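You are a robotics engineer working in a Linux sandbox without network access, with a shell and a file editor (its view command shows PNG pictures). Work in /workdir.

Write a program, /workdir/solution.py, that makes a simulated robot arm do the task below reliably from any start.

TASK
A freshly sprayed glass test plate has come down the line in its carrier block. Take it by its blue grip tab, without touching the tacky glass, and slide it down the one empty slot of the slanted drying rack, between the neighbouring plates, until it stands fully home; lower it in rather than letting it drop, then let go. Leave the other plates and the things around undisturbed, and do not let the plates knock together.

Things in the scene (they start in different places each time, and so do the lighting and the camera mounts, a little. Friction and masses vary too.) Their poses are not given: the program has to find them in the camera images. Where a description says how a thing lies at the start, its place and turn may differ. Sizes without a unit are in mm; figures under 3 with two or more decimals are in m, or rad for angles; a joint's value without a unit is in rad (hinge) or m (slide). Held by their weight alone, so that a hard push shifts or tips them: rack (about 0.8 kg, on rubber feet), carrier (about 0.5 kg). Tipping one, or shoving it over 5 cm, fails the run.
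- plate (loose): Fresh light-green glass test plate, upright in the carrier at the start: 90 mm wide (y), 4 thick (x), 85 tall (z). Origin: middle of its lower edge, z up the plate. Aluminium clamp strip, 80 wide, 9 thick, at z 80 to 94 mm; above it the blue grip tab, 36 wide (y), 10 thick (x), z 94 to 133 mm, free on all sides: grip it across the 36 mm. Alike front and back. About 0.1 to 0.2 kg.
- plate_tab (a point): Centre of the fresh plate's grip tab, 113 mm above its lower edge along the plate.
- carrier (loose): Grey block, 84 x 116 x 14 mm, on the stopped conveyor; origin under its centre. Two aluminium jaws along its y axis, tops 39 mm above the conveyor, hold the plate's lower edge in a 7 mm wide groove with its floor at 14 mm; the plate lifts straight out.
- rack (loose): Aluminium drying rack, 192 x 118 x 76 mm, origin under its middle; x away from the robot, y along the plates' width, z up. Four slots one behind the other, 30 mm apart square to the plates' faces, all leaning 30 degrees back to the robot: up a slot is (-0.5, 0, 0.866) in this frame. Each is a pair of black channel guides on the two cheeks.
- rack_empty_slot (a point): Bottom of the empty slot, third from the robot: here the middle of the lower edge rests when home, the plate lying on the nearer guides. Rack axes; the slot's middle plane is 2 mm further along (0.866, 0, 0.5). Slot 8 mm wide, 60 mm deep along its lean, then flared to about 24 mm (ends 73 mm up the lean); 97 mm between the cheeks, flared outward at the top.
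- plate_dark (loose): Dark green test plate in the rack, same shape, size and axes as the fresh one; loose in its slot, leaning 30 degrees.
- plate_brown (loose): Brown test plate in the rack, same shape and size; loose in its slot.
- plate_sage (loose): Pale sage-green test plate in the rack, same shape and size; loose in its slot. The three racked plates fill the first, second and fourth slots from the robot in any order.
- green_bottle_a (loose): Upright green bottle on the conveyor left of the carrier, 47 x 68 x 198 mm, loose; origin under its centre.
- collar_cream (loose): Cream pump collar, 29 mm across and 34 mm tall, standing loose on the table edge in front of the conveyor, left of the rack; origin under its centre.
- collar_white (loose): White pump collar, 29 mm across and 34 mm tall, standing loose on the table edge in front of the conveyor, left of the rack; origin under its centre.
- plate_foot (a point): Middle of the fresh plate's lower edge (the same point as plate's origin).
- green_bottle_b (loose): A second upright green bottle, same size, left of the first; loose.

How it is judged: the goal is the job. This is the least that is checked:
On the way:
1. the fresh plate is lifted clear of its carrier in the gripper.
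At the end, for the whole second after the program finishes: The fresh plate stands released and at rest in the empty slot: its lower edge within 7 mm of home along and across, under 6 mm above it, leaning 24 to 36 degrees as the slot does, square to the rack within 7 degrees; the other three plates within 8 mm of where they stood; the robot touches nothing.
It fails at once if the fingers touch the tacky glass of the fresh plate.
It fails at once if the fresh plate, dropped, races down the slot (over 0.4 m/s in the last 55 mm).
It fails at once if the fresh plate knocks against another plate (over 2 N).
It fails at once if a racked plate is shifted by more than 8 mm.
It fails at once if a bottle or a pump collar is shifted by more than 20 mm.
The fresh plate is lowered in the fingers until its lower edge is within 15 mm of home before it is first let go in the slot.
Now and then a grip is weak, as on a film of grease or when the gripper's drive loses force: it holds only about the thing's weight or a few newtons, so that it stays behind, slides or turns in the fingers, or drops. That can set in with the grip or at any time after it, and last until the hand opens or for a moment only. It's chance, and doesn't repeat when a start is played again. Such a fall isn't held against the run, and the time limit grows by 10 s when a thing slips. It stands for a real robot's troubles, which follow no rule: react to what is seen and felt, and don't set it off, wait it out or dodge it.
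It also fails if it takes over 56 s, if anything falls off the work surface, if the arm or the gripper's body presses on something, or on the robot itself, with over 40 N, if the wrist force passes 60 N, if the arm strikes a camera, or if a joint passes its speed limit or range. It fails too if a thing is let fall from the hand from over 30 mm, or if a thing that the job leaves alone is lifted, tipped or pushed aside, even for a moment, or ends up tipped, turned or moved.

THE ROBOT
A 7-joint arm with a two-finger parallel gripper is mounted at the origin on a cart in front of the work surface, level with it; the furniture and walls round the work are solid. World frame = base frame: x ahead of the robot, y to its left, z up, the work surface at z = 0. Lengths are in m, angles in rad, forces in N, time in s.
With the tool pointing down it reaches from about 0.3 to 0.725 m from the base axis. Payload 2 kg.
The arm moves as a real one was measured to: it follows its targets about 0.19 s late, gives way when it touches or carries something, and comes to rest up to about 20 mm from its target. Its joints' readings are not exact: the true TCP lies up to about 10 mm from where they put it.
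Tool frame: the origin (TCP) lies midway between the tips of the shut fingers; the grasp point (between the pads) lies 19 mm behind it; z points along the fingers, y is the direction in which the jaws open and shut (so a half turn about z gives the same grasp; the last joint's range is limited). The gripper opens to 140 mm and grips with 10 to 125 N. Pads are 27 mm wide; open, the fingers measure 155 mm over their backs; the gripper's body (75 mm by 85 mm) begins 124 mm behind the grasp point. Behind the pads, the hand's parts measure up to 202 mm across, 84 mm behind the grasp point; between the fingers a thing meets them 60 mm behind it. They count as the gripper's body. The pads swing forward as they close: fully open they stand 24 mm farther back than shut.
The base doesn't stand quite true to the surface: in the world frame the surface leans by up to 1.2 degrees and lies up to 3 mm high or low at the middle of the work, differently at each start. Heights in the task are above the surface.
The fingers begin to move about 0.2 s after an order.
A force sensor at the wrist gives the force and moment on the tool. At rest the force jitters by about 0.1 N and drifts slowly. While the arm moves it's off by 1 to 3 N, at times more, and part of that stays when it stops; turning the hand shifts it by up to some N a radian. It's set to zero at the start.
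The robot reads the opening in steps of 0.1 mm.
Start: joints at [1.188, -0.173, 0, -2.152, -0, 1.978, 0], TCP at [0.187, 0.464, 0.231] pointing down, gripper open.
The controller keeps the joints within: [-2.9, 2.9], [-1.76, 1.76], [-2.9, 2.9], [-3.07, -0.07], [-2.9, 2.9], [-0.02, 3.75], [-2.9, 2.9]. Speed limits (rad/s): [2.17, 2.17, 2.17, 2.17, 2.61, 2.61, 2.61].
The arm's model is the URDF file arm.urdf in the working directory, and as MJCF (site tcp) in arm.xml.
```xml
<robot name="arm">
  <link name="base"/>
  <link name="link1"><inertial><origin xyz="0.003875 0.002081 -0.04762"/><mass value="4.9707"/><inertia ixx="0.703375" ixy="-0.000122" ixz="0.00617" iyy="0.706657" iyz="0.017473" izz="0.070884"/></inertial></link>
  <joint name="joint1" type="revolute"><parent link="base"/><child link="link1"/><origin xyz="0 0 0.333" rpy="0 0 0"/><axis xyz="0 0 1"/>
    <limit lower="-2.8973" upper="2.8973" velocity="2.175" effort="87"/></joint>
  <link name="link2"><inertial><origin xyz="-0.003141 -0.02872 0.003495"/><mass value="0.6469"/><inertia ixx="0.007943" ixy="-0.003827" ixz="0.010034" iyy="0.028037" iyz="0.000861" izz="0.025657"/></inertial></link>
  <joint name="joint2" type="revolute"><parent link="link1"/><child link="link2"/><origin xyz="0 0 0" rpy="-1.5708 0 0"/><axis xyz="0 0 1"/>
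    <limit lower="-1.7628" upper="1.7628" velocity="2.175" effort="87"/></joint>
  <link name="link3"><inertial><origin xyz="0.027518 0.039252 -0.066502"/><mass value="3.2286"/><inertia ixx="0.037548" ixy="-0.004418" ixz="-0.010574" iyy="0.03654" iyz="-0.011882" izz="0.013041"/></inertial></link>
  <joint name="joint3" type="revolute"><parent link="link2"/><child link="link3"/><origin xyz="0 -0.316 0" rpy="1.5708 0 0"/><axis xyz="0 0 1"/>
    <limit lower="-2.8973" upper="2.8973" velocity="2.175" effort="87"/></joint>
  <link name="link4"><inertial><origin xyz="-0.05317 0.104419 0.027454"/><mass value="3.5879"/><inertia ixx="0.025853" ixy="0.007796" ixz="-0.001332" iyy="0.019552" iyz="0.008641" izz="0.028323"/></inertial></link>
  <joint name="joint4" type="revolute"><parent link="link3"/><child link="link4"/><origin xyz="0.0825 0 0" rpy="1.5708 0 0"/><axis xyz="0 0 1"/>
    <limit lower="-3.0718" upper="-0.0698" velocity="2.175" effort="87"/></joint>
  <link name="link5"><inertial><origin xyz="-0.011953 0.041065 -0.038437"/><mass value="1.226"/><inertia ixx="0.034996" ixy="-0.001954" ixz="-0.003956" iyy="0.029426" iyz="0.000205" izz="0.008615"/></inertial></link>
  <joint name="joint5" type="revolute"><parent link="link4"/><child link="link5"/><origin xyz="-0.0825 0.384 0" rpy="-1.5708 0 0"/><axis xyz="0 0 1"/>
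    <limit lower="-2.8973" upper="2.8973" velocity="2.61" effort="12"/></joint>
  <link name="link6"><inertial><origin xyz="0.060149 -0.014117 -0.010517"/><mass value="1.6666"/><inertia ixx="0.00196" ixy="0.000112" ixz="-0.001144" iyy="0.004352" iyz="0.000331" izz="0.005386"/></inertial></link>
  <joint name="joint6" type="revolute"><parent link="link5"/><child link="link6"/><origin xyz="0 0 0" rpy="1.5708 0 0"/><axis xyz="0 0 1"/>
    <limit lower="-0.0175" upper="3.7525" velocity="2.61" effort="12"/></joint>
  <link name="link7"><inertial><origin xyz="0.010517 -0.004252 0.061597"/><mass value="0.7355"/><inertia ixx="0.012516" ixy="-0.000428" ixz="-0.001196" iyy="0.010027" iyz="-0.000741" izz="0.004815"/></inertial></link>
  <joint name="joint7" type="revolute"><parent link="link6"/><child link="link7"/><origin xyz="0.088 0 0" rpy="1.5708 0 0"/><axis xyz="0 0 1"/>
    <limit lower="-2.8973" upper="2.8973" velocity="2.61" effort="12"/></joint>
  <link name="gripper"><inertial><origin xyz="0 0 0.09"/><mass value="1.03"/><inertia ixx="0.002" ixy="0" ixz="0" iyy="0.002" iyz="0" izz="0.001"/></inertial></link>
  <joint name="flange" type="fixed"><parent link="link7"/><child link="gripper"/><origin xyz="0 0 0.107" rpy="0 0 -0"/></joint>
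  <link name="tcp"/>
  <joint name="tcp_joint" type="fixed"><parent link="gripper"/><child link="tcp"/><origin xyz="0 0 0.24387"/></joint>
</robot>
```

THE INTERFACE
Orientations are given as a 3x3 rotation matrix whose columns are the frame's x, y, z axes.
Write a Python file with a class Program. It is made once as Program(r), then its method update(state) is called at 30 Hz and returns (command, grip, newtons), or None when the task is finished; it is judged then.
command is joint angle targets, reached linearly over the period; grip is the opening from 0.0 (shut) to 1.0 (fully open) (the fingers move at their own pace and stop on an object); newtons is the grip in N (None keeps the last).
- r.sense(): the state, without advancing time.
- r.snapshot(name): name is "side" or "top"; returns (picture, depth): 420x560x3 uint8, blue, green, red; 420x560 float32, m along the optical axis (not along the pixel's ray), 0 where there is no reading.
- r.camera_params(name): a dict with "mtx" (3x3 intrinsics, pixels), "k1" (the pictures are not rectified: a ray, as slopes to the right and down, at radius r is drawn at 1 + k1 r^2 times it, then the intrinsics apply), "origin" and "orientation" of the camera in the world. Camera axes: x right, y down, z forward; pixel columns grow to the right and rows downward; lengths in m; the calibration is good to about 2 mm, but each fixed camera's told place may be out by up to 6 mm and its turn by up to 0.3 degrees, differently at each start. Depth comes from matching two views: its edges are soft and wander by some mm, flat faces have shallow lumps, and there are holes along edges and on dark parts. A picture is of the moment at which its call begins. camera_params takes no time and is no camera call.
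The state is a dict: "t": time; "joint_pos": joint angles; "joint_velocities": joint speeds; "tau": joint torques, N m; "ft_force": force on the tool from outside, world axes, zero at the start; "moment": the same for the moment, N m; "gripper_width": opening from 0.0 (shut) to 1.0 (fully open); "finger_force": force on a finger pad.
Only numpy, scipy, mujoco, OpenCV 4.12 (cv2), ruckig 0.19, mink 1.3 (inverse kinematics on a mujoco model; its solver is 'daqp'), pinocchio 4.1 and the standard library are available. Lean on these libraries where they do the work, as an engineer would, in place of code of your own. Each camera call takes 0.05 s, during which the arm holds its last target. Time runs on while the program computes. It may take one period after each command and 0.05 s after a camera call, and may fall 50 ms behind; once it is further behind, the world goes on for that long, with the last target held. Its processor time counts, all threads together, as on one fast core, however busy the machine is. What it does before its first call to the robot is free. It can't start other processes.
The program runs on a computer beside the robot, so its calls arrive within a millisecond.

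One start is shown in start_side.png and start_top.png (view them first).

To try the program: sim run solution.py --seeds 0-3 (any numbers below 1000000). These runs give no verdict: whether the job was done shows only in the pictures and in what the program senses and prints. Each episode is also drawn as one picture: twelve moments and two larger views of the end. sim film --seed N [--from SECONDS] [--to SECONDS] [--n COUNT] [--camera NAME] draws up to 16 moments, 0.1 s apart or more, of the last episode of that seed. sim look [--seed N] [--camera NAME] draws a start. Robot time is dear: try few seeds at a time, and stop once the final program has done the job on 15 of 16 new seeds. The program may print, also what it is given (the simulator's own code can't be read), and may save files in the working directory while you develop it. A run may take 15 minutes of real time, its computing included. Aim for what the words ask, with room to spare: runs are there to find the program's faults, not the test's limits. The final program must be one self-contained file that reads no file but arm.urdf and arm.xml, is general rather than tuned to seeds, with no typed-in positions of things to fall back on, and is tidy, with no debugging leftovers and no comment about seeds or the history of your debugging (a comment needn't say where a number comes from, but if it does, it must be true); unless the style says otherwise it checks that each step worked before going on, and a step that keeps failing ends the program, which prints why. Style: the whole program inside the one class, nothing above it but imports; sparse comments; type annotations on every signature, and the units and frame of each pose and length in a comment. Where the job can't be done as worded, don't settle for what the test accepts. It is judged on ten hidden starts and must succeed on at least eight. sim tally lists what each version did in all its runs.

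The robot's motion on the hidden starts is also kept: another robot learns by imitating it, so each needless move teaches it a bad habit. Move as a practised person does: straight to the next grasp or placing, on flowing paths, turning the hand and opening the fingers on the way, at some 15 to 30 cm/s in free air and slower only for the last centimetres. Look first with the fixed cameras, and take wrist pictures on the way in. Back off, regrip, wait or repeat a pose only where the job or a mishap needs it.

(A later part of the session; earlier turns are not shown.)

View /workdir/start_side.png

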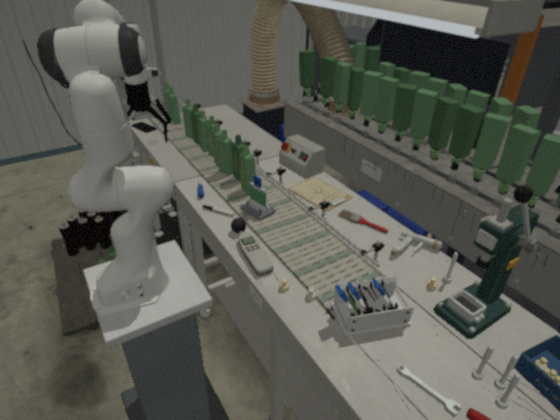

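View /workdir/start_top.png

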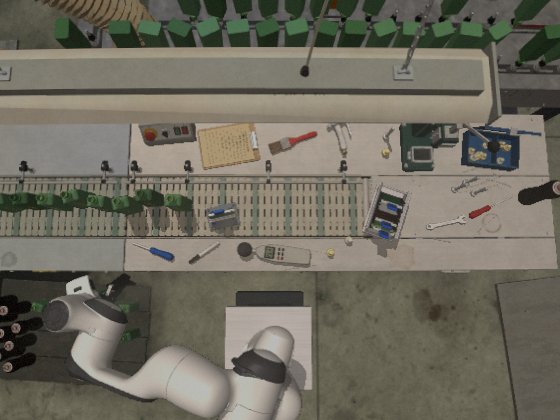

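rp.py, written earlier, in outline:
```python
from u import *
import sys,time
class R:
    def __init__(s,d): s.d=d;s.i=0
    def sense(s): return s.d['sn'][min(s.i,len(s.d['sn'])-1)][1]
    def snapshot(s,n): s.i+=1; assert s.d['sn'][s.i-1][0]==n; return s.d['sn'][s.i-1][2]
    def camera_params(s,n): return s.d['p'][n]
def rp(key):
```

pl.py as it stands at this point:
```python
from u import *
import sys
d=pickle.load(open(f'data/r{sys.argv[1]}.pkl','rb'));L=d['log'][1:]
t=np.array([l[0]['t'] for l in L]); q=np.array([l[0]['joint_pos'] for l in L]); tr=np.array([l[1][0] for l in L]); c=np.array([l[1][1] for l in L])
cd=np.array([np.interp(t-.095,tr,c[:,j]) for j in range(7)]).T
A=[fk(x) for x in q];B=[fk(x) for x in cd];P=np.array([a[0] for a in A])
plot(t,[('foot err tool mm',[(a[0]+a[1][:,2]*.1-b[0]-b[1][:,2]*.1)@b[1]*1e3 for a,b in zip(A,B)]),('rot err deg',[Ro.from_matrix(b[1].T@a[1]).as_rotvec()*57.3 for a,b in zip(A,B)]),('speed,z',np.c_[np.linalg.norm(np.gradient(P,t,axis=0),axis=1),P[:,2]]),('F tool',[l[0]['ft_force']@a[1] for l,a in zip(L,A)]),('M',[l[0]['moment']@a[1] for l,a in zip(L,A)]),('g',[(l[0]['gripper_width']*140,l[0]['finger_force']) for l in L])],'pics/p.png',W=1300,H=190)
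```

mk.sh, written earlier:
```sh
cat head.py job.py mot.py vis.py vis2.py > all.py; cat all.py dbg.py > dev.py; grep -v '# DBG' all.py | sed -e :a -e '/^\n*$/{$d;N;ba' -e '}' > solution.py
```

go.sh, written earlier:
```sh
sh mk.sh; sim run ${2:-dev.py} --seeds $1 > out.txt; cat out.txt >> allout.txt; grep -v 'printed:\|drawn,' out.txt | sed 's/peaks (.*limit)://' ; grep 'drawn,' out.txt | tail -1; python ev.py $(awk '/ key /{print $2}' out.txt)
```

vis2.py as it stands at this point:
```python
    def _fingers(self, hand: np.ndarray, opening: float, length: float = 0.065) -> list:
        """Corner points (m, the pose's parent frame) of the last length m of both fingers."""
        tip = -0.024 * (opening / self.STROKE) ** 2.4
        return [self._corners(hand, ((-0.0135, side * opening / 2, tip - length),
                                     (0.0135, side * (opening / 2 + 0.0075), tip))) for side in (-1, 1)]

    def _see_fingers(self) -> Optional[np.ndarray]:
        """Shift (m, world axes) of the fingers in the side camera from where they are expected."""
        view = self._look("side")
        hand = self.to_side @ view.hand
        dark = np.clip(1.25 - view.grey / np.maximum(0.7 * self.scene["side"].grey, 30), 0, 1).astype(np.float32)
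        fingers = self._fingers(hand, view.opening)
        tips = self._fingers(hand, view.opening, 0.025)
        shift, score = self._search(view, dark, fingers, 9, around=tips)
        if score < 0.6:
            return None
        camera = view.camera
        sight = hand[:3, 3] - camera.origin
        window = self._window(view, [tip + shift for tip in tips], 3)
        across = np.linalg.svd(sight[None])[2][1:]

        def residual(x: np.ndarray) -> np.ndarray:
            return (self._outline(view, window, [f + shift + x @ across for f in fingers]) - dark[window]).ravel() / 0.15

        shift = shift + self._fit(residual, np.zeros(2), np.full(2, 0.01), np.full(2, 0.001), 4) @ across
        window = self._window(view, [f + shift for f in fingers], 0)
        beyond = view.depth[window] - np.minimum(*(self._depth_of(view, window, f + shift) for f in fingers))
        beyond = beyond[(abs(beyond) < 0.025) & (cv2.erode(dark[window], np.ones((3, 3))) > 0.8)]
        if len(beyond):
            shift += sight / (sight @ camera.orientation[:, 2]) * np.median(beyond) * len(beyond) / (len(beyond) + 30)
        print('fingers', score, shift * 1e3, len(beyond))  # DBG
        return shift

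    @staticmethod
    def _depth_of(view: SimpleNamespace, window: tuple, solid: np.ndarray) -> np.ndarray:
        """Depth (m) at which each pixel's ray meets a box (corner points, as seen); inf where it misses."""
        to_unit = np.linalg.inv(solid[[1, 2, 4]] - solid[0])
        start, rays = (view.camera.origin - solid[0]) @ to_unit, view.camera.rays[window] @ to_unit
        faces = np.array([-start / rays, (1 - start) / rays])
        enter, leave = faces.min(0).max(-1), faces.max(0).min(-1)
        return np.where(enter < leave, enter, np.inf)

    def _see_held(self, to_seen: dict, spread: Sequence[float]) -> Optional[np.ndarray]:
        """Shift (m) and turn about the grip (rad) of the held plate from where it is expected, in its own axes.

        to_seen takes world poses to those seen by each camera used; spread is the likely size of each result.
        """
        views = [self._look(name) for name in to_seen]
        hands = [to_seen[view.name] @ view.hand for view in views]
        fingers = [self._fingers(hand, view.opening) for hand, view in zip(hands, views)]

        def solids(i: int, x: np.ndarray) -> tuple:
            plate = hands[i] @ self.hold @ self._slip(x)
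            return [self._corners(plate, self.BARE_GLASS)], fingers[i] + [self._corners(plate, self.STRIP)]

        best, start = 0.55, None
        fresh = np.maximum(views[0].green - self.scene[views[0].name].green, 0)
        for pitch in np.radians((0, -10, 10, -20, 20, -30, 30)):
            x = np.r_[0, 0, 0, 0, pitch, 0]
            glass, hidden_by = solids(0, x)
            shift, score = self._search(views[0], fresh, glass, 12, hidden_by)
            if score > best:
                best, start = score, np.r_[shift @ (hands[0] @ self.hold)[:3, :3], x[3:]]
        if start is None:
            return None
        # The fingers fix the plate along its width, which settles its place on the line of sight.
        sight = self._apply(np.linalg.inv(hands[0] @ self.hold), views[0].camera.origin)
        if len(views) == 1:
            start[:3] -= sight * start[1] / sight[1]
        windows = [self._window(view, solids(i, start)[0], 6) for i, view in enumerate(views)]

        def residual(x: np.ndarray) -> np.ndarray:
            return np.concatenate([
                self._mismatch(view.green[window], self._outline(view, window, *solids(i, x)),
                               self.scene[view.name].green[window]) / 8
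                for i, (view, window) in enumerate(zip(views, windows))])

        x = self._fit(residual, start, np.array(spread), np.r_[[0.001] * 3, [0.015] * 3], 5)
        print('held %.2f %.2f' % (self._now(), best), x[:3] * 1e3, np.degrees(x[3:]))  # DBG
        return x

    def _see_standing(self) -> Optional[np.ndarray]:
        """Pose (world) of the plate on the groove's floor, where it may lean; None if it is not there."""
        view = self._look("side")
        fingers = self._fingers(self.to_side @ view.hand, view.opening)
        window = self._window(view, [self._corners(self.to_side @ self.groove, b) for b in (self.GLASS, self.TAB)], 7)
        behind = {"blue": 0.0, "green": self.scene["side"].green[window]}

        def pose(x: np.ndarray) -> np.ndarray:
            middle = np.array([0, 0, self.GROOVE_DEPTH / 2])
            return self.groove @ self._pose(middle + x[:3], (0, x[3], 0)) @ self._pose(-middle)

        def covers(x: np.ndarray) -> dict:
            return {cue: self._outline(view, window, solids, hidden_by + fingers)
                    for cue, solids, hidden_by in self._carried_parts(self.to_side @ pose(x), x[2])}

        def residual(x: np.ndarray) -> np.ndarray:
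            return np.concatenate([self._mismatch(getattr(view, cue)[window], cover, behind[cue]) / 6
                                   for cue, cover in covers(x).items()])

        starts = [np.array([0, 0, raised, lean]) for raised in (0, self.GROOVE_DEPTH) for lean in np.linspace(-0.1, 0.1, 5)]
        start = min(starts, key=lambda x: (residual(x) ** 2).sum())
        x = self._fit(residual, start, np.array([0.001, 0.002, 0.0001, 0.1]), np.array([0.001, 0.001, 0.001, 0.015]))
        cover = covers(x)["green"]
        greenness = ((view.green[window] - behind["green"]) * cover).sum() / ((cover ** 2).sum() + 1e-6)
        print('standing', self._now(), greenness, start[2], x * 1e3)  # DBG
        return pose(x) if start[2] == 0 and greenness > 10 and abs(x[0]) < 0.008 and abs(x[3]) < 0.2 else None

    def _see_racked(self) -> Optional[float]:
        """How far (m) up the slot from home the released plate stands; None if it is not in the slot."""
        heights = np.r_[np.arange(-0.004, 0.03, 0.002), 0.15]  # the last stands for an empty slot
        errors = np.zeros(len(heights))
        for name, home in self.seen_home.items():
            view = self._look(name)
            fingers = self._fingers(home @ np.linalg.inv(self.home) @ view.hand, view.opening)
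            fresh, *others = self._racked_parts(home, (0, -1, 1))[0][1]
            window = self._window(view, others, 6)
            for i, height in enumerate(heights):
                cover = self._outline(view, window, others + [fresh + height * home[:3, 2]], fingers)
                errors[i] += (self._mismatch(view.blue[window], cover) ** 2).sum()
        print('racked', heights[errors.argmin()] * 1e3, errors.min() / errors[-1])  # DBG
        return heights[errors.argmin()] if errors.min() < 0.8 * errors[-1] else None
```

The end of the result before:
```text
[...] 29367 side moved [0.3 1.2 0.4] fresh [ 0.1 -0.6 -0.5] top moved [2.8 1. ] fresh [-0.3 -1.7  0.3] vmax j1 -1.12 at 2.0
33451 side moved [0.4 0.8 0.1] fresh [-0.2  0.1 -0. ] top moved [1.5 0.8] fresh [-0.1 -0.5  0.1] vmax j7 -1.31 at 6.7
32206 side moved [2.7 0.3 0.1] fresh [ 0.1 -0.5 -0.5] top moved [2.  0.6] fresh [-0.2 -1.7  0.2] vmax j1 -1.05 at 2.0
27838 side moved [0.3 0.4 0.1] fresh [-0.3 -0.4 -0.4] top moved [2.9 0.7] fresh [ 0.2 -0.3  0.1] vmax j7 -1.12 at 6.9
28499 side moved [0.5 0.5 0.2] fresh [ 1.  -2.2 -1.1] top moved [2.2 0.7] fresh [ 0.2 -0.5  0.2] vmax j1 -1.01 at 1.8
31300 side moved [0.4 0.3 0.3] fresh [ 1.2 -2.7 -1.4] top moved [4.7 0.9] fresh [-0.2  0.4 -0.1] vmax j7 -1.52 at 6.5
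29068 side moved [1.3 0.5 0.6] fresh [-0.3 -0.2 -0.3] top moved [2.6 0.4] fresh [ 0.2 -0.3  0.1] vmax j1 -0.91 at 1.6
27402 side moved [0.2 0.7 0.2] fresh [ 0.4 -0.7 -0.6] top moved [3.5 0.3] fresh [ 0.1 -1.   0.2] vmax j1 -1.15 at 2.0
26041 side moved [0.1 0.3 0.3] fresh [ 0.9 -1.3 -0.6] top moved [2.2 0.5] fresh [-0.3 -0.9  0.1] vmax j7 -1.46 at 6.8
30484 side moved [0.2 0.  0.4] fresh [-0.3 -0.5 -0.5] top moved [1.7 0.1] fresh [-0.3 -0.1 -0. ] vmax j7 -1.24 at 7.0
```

```bash
cd /workdir; cat > t7.py <<'E'
from rp import *
import io,contextlib
ims=[]
for k in sys.argv[1:]:
  with contextlib.redirect_stdout(io.StringIO()):
    p,V,d=rp(k);p.robot.i=2;sh=p._see_fingers();p.groove=p._pose(-sh)@p.groove;p.to_side=p.to_side@p._pose(sh)
    s2=p._see_fingers();p.robot.i=3;x=p._see_held({'side':p.to_side},p.SLIP_SPREAD)
  L=[l[0] for l in d['log'] if 36.5<l[0]['gripper_width']*140<62 and l[0]['t']<6];m=np.array([(s['moment']-L[0]['moment'])@p.groove[:3,:3] for s in L])
  print(k,'refit',None if s2 is None else s2@p.groove[:3,:3]*1e3,'held',x[:3]*1e3,'%.1f'%(x[4]*57.3),'yaw %.0f'%np.degrees(np.arctan2(p.groove[1,0],p.groove[0,0])),'Mx',m[:,0]*10)
  for v,xx in ((V[2],None),(V[3],x)):
    H=p.to_side@v.hand;P=p.to_side@p.groove if xx is None else H@p.hold@p._slip(x)
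    ims.append(draw(p,v,p._fingers(H,v.opening,.03)+[p._corners(P,b) for b in (p.BARE_GLASS,p.TAB)],w=32,k=6))
cv2.imwrite('pics/a.png',np.vstack([np.hstack(ims[i:i+4]) for i in range(0,12,4)]))
E
python t7.py 28499 26951 32206 29068 29367 26041 29649 25049 33451 27838 31300 27402 30484
```

View /workdir/pics/a.png

```text
28499 refit [-2.52 -0.2  -4.66] held [-6.56  0.05  3.71] -1.5 yaw 15 Mx [ 0.   -0.06  0.17 -5.67 -9.49  2.95  1.66]
26951 refit [-1.98 -1.1  -2.74] held [-1.73  0.01  1.47] 1.5 yaw -19 Mx [ 0.   -1.06 -1.12 -7.5   0.48 -3.47  5.4 ]
32206 refit [-3.86 -0.54 -3.25] held [-1.26 -0.01  1.97] 2.1 yaw 6 Mx [ 0.   -0.02 -6.72 -0.54  1.01  4.02 10.19]
29068 refit [-1.   -0.72 -6.35] held [-2.72  0.    0.93] 0.5 yaw 7 Mx [ 0.    0.32  0.3  -6.52  2.04 -5.02  1.05]
29367 refit [-1.01  0.22  0.07] held [-2.04 -0.05  3.15] 0.3 yaw 1 Mx [0.   0.1  0.03 0.1  0.07 0.13 0.09]
26041 refit [-1.9  -1.66 -0.36] held [ 0.58 -0.02  4.59] 1.5 yaw -21 Mx [ 0.    0.19 -0.01  0.02 -1.95  0.48 -6.74]
29649 refit [-1.21 -1.67 -1.29] held [-2.38 -0.01  2.66] -0.8 yaw -7 Mx [ 0.   -0.23  0.01 -0.18 -0.07 -0.1   0.18]
25049 refit [-1.    0.07 -3.06] held [-0.74  0.03  4.09] 0.8 yaw -19 Mx [ 0.    0.23 -2.05 -0.08 -1.39 -0.44 -0.88]
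33451 refit [ 0.04 -1.48 -0.3 ] held [ 1.27 -0.02  3.85] 1.3 yaw -19 Mx [ 0.    0.24  0.06  0.19 -1.5   1.17 -3.82]
27838 refit [-1.89 -0.87 -1.44] held [-2.05  0.04  3.7 ] -0.1 yaw -18 Mx [ 0.    0.09  0.06  0.08 -4.5   0.23 -6.09]
31300 refit [-1.24 -2.59  0.93] held [-0.81  0.05  2.22] 0.4 yaw -7 Mx [ 0.    0.    0.08  0.03  0.04  0.04 -4.46]
27402 refit [-0.97 -0.39 -1.45] held [-1.99  0.01  3.21] -0.6 yaw -9 Mx [0.   0.11 0.01 0.15 0.02 0.13 1.27]
30484 refit [-2.75  2.59 -0.85] held [0.02 0.05 2.61] 1.1 yaw -12 Mx [ 0.    0.11  0.04  0.05 -0.75  1.43 -5.54]
```

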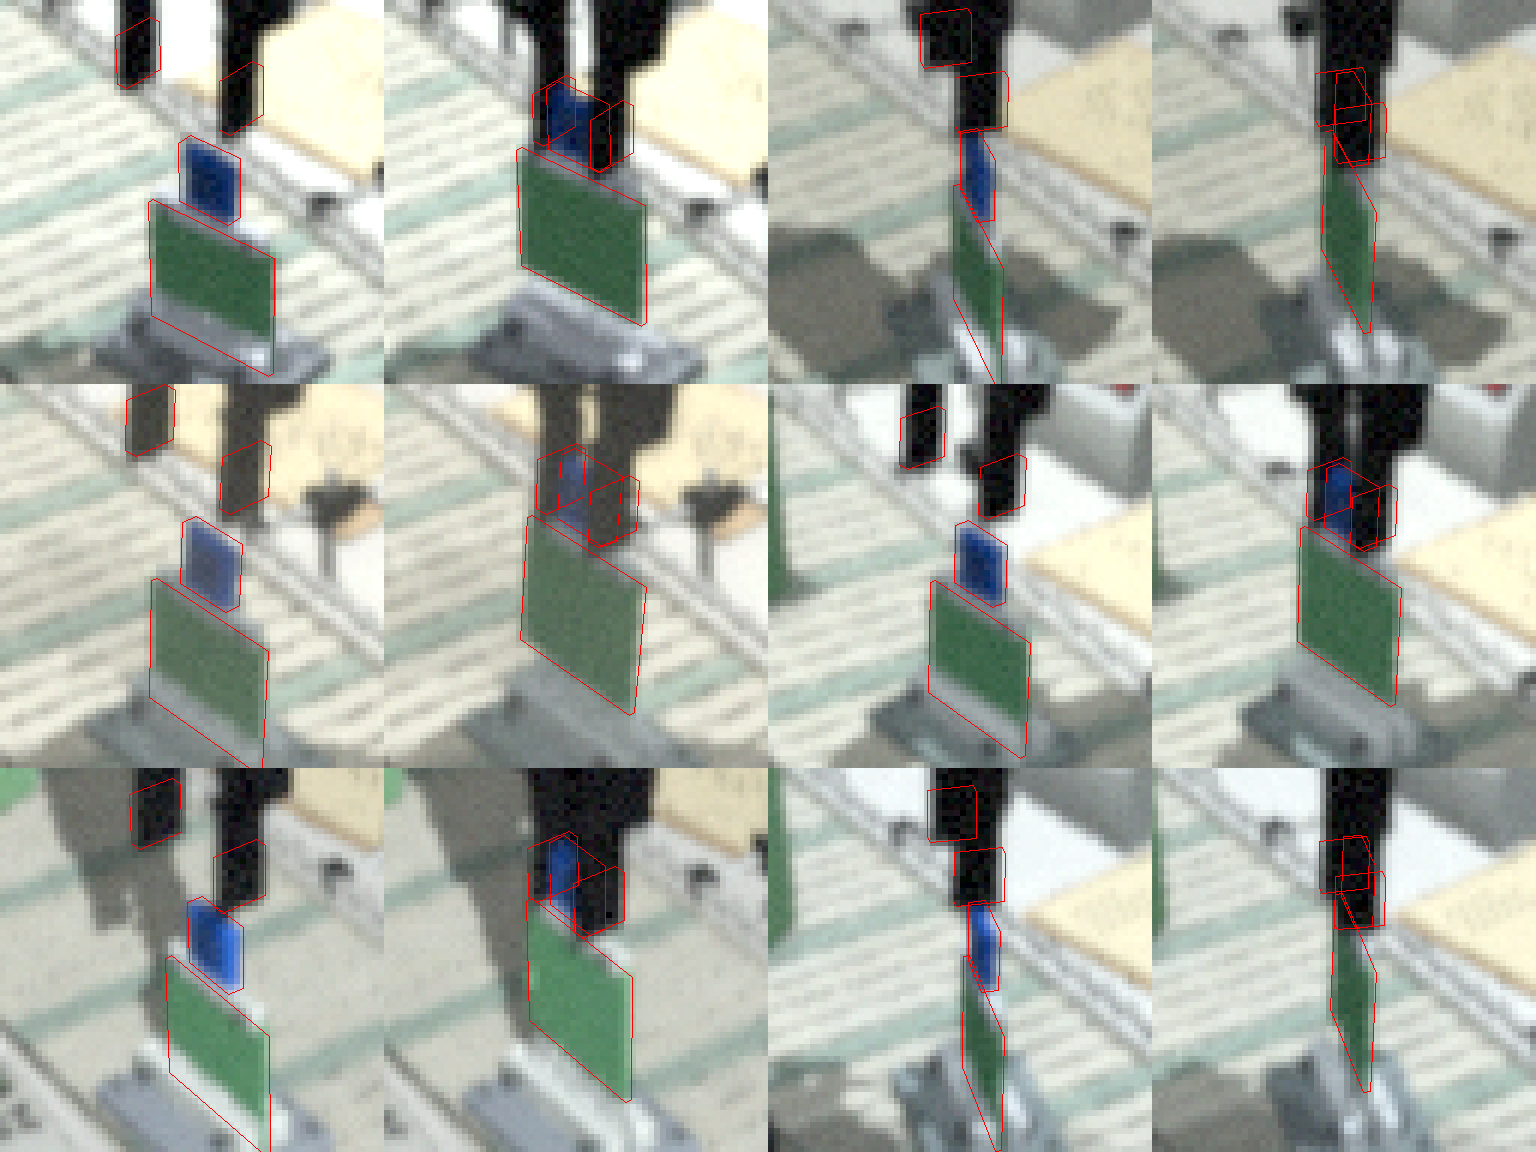

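```bash
cd /workdir; python - <<'E'
s=open('vis2.py').read()
a=s.index("        dark = np.clip");b=s.index("        shift, score = self._search(view, dark")
s=s[:a]+'''        fingers, tips = self._fingers(hand, view.opening), self._fingers(hand, view.opening, 0.025)
        black = np.percentile(view.grey[self._window(view, fingers, 8)], 5)
        contrast = np.maximum(0.6 * (self.scene["side"].grey - black), 25)
        dark = np.clip(1.15 - (view.grey - black) / contrast, 0, 1).astype(np.float32)
'''+s[b:]
s=s.replace('''            shift += sight / (sight @ camera.orientation[:, 2]) * np.median(beyond) * len(beyond) / (len(beyond) + 30)
''','''            # Depth puts the fingers about 4 mm too near, judged by which pad meets the tab first.
            farther = (np.median(beyond) + 0.004) * len(beyond) / (len(beyond) + 20)
            shift += farther * sight / (sight @ camera.orientation[:, 2])
''')
open('vis2.py','w').write(s)
E
cat > inj.py <<'E'

_Q=Program
PLAN={28530:('g',.022),29649:('d',.12),25049:('s',.125),26951:('s',.05),29367:('s',.165),33451:('g',.06)}
class Program(_Q):
    ph=0
    def update(s,st):
        o=_Q.update(s,st)
        if o is None: return o
        k,v=PLAN[int(s.cameras['top'].origin[0]*1e5)]
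        if s.ph==0 and st['finger_force']>50:
            h=s._foot(s.home)
            if {'g':s._foot(s.groove)[2]>v-.018,'d':abs(h[1])<v,'s':abs(h[1])<.02 and h[2]<v+.01}[k]: s.ph=1;print('INJECT',st['t'])
        if s.ph==1:
            if o[1]>.3: s.ph=2
            else: return o[0],35.93/140,10
        return o
E
sh mk.sh; cat dev.py inj.py > devinj.py; sh go.sh 16-21 devinj.py| grep -v '_reach\|cheeks'; python pl.py 29649
```

View /workdir/pics/p.png

```text
seed 16: ran (19.26 s, 0.07 s of it while the program computed)
   {'wrist_N': 2.38, 'joint_speed': 0.5}
    fingers 0.7279060482978821 [-3.   2.4  2.1] 129
    3.52 _grasp
    grip 33.705 68.50495266683467 [ 1.1 -0.7 -0.   0.3 -1.7  0.3]
    4.89 _lift
    INJECT 5.225
    5.46 _check_slip
    5.76 _put_back
    held 5.81 0.96 [-0.6 -0.   2. ] [-0.   0.2  0. ]
    putback [0.8 0.1 1.6]
    standing 7.9917 19.602116 0.0 [-2.1  0.   0.  34.9]
    7.99 _regrip
    standing 8.6083 19.8097 0.0 [-2.6 -1.9  0.  39.8]
    8.61 _grasp
    grip 33.705 68.45690382760495 [ 0.5  0.2 -0.7 -1.9 -0.6 -0.3]
    9.68 _lift
    held 10.43 0.95 [-3.2  0.   3. ] [-0.  -2.9  0. ]
    10.43 _carry
    12.36 _insert
    held 12.46 0.91 [-1.   3.9  4.9] [ 0.1 -2.7  0.9]
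    end 16.29 False [ 2.7 -0.6  2.7] 68.77185609614116
    16.29 _release
    racked 0.0 0.40477178793951557
    The plate stands in its slot.
    key 28530
seed 17: ran (22.97 s, 0.06 s of it while the program computed)
   {'wrist_N': 2.6, 'joint_speed': 0.52}
    fingers 0.7551051378250122 [-6.3  8.   0.6] 117
    3.38 _grasp
    grip 33.705 68.48198754669173 [ 0.9 -0.7 -0.2  0.4 -1.4 -0. ]
    4.74 _lift
    held 5.46 0.97 [-1.2 -0.   1.9] [ 0.  -0.7 -0.1]
    5.46 _carry
    INJECT 6.625
    6.86 _check_slip
    7.16 _put_back
    held 7.21 0.89 [ 1.2 -0.   7. ] [ 0.  -0.9 -0. ]
    held 9.59 0.96 [-0.3  0.   2.7] [-0.   0.6 -0.1]
    putback [0.9 0.  2.1]
    standing 11.7417 22.450785 0.0 [-2.   0.7  0.  49. ]
    11.74 _regrip
    standing 12.3583 22.134346 0.0 [-1.8 -0.3  0.  35.8]
    12.36 _grasp
    grip 33.705 68.53684791257137 [ 0.5 -0.4 -0.4 -2.  -0.8  2.1]
    13.43 _lift
    held 14.18 0.96 [-3.7  0.   3.4] [ 0.  -2.6 -0. ]
    14.18 _carry
    16.11 _insert
    held 16.21 0.80 [-5.7  5.2  7.2] [ 0.  -2.8 -0.3]
    end 20.01 False [ 3.8 -0.9  4.2] 68.92535717681653
    20.01 _release
    racked 2.0 0.4956150636433538
    The plate stands in its slot.
    key 29649
seed 18: ran (25.8 s, 0.05 s of it while the program computed)
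   {'wrist_N': 3.35, 'joint_speed': 0.56}
    fingers 0.8222646117210388 [-5.2  6.4  0.7] 84
    3.03 _grasp
    grip 33.705 68.44723861765118 [ 0.8 -0.7 -0.3  0.3 -1.  -0.2]
    4.40 _lift
    held 5.15 0.96 [0.5 0.  1.8] [-0.   0.8 -0. ]
    5.15 _carry
    7.58 _insert
    held 7.68 0.76 [-2.7  8.1  1.9] [ 0.1 -0.9  0.2]
    INJECT 8.1833
    end 8.42 True [  1.2  -1.  105.8] 14.158469451281661
    8.42 _withdraw
    9.12 _put_back
    held 9.17 0.85 [ 1.6 -0.   4.9] [-0.   0.5  0. ]
    held 11.98 0.94 [0.3 0.  3.5] [ 0.   1.3 -0.1]
    putback [0.7 0.3 3. ]
    standing 14.0667 22.311548 0.0 [-0.9  0.3  0.  17.3]
    14.07 _regrip
    standing 14.6833 21.624187 0.0 [-1.3 -1.9  0.  48. ]
    14.68 _grasp
    grip 33.705 68.52232894365144 [ 0.6 -0.2 -0.5 -2.3 -0.8 -2.7]
    15.75 _lift
    held 16.47 0.95 [-4.6  0.   2.2] [ 0.  -3.1 -0. ]
    16.47 _carry
    18.97 _insert
    held 19.07 0.86 [-1.8  1.6  1.6] [ 0.  -3.2  1.1]
    end 22.83 False [ 3.2 -0.7  3.5] 68.85596220041194
    22.83 _release
    racked 2.0 0.4102404632734158
    The plate stands in its slot.
    key 25049
seed 19: ran (14.72 s, 0.06 s of it while the program computed)
   {'wrist_N': 5.88, 'joint_speed': 0.44}
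    fingers 0.8381685018539429 [-4.6  4.6  1.7] 95
    3.21 _grasp
    grip 33.809999999999995 68.59129159025997 [ 2.9 -1.4  2.8 -2.4 -7.3  2.1]
    4.58 _lift
    held 5.33 0.96 [-0.2 -0.   0.3] [-0.   2.4  0. ]
    5.33 _carry
    7.96 _insert
    held 8.06 0.78 [-2.9 11.8 -0.3] [0.  1.8 0. ]
    INJECT 9.6917
    end 11.79 True [ 2.9 -0.5  3.1] 7.60231364493805
    11.79 _release
    racked 0.0 0.38861672485380166
    The plate stands in its slot.
    key 26951
seed 20: ran (24.32 s)
   {'wrist_N': 3.4, 'joint_speed': 0.51}
    fingers 0.7532365918159485 [-4.7  3.9 -1.1] 111
    3.38 _grasp
    grip 33.6 68.46373423933983 [ 0.8 -0.9 -0.3  0.3 -1.  -0.4]
    4.75 _lift
    held 5.47 0.98 [-0.8 -0.   2.2] [ 0.   0.2 -0.1]
    5.47 _carry
    INJECT 7.2
    7.37 _insert
    held 7.47 0.97 [-0.3  3.3  2.6] [-0.   0.1 -0.3]
    end 7.50 True [ -1.3   0.8 160.6] 7.9732270538806915
    7.50 _withdraw
    7.90 _put_back
    held 7.95 0.96 [3.7 0.  2.7] [-0.  1. -0.]
    held 10.30 0.97 [-0.3  0.   2.1] [ 0.1 -0.4 -0.1]
    putback [0.7 0.5 1.5]
    standing 12.4833 29.668058 0.0 [-1.7  0.2  0.  46.7]
    12.48 _regrip
    standing 13.1 28.333874 0.0 [-1.3  1.4 -0.   1.8]
    13.10 _grasp
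    grip 33.495000000000005 68.49148613313446 [ 0.  -1.1 -0.6 -2.6 -1.  -1.9]
    14.17 _lift
    held 14.88 0.97 [-5.2  0.   2.3] [ 0.  -3.3 -0. ]
    14.88 _carry
    14.95 _check_slip
    15.25 _carry
    17.12 _insert
    held 17.22 0.94 [-4.  -0.6 -4.3] [-0.1 -3.1 -1.3]
    end 21.35 False [ 2.7 -0.6  2.9] 73.4180923551321
    21.35 _release
    racked -2.0 0.46570157784338223
    The plate stands in its slot.
    key 29367
seed 21: ran (20.77 s, 0.05 s of it while the program computed)
   {'wrist_N': 3.66, 'joint_speed': 0.5}
    fingers 0.8708531260490417 [-8.4  3.   4.8] 76
    2.70 _grasp
    grip 33.809999999999995 68.60176860171634 [ 1.  -0.4  0.1  0.3 -1.4 -0.7]
    4.07 _lift
    held 4.78 0.94 [0.5 0.  3.5] [-0.   0.9  0.1]
    4.78 _carry
    INJECT 4.8167
    5.05 _check_slip
    5.35 _put_back
    held 5.40 0.93 [-1.1  0.   3.3] [-0.  -0.4 -0. ]
    held 6.38 0.92 [0.  0.  3.3] [-0.   1.   0.1]
    putback [0.4 0.5 3.1]
    standing 8.4667 22.28439 0.0 [-0.6 -0.6  0.  12.7]
    8.47 _regrip
    standing 9.0833 21.424704 0.0 [-0.7 -1.3  0.  11.6]
    9.08 _grasp
    grip 33.809999999999995 68.46455926365195 [ 0.7 -0.2 -0.6 -3.5 -2.5 -2.7]
    10.15 _lift
    held 10.87 0.95 [-1.3  0.   4.1] [-0.  -0.9  0.1]
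    10.87 _carry
    14.07 _insert
    held 14.17 0.83 [-1.5  9.3  4.5] [ 0.2 -0.4  1. ]
    end 17.80 False [ 3.1 -0.4  2.9] 69.05618984531031
    17.80 _release
    racked 0.0 0.3721621472232775
    The plate stands in its slot.
    key 33451
6 run
seed 21 drawn, picture: /workdir/pics/film_54_21.png
28530 side moved [0.8 0.1 0.2] fresh [ 0.4 -0.9 -0.6] top moved [2.9 0.6] fresh [ 0.3 -0.9  0.2] vmax j7 -1.30 at 11.6
29649 side moved [0.2 0.2 0.1] fresh [ 0.4 -0.5 -0.2] top moved [4.1 0.3] fresh [-0.1 -1.5  0.3] vmax j1 -1.13 at 2.0
25049 side moved [1.3 0.1 0.1] fresh [0.  0.1 0.1] top moved [2.7 0.6] fresh [0.4 0.3 0. ] vmax j7 -1.45 at 6.5
26951 side moved [0.4 0.1 0.3] fresh [ 0.3 -1.  -0.7] top moved [4.1 0.6] fresh [0.3 0.3 0. ] vmax j7 -1.08 at 6.9
29367 side moved [0.3 0.1 0.2] fresh [ 0.2 -0.8 -0.7] top moved [2.8 1. ] fresh [-0.  -1.4  0.3] vmax j1 -1.12 at 1.9
33451 side moved [0.2 0.2 0.1] fresh [ 0.1 -0.2 -0.1] top moved [1.5 0.9] fresh [ 0.2 -0.   0. ] vmax j7 -1.30 at 12.7
```

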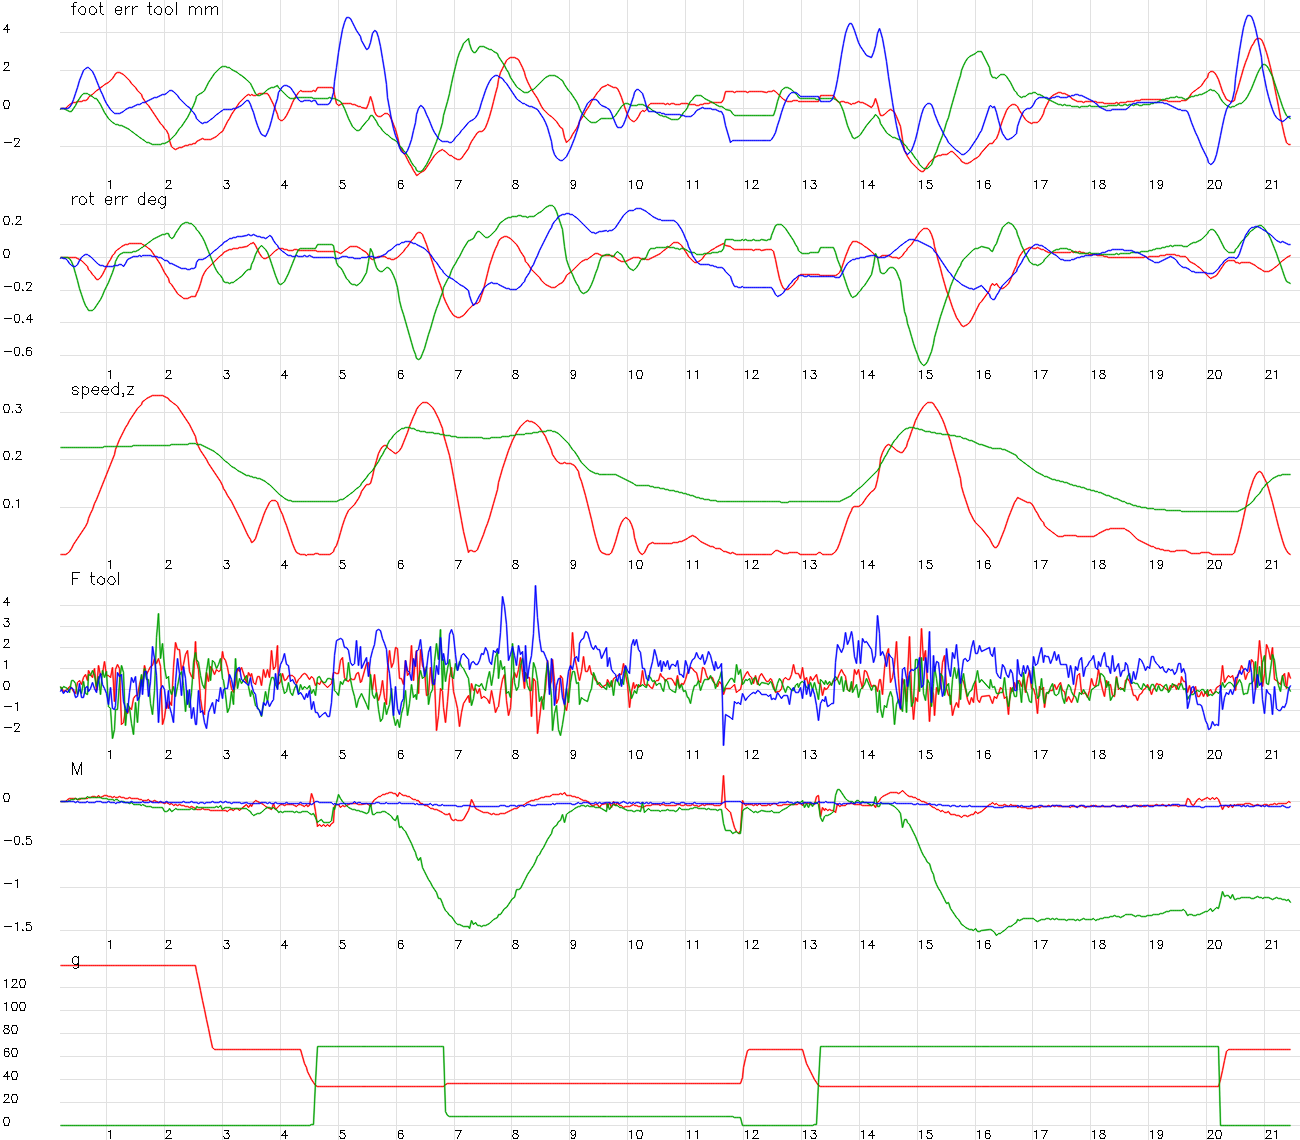

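```bash
cd /workdir; python t7.py 28530 29649 25049 26951 29367 33451; python - <<'E'
from rp import *
import io,contextlib
for g in (.025,.022,.019,.016):
  Program.GROOVE_DEPTH=g;o=[]
  for k in '28530 29649 25049 29367 33451 26792 28499 32206'.split():
   with contextlib.redirect_stdout(io.StringIO()):
    p,V,d=rp(k);p.robot.i=0;T=inv(p.groove)@p._see_standing();p.robot.i=2;sh=p._see_fingers();p.groove=p._pose(-sh)@p.groove;p.to_side=p.to_side@p._pose(sh)
    r=[i for i,v in enumerate(V) if i>3 and v.opening>.06 and np.linalg.norm(p._foot(p.groove,v.hand))<.02];b=0
    if r: p.robot.i=r[0];b=(inv(p.groove)@p._see_standing())[0,2]
    o.append((T[0,2]*57.3,b*57.3,p.groove[1,3]*1e3))
  print(g,'\n',np.array(o).T)
E
```

```text
28530 refit [-4.13 -1.68 -4.1 ] held [-0.57 -0.    1.95] 0.2 yaw -8 Mx [0.   0.04 0.04 0.02 0.01 0.05 1.75]
29649 refit [-0.99 -1.09 -1.84] held [-1.24 -0.01  1.89] -0.7 yaw -7 Mx [ 0.   -0.18  0.05 -0.14 -0.03  1.37  0.59]
25049 refit [-0.59  1.4  -3.97] held [0.5  0.02 1.78] 0.8 yaw -19 Mx [ 0.    0.05 -0.01  0.07 -0.13 -0.03 -2.88]
26951 refit [-1.67  2.65 -4.21] held [-0.24 -0.    0.31] 2.4 yaw -19 Mx [ 0.   33.45 31.7  18.43 36.1  37.96 33.9 ]
29367 refit [ 0.04  1.04 -0.6 ] held [-0.75 -0.03  2.22] 0.2 yaw 1 Mx [0.   0.15 0.07 0.13 0.55 1.4  0.13]
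33451 refit [ 0.29  0.44 -0.79] held [0.51 0.01 3.51] 0.9 yaw -19 Mx [ 0.    0.32  0.01  0.21 -1.57 -1.29 -3.12]
0.025 
 [[  0.89   0.84   0.18   0.99  -0.08   0.43   0.67   1.22]
 [  2.28   2.05   2.75   0.1    0.67   1.8    0.     0.  ]
 [-95.13 -82.69  38.58 -98.22 155.4  -56.49 -22.41 -97.79]]
0.022 
 [[  0.25  -0.02  -0.26   0.29   0.06  -0.3    0.86   0.29]
 [  1.43   1.11   1.63  -1.06   0.22   0.27   0.     0.  ]
 [-95.49 -82.44  38.87 -97.31 155.95 -55.7  -21.87 -97.78]]
0.019 
 [[ -0.2   -0.19  -0.75  -0.41  -0.29  -1.53  -0.51  -0.13]
 [  0.24   0.06   1.21  -2.02  -0.15  -1.01   0.     0.  ]
 [-95.32 -80.57  39.17 -96.81 156.86 -55.7  -22.31 -97.32]]
0.016 
 [[ -0.22  -0.54  -1.02  -1.22  -0.52  -1.68  -1.25  -0.6 ]
 [ -0.67  -0.54   0.97  -3.05  -0.3   -1.86   0.     0.  ]
 [-94.41 -79.77  38.62 -96.11 156.94 -55.55 -21.63 -97.31]]
```

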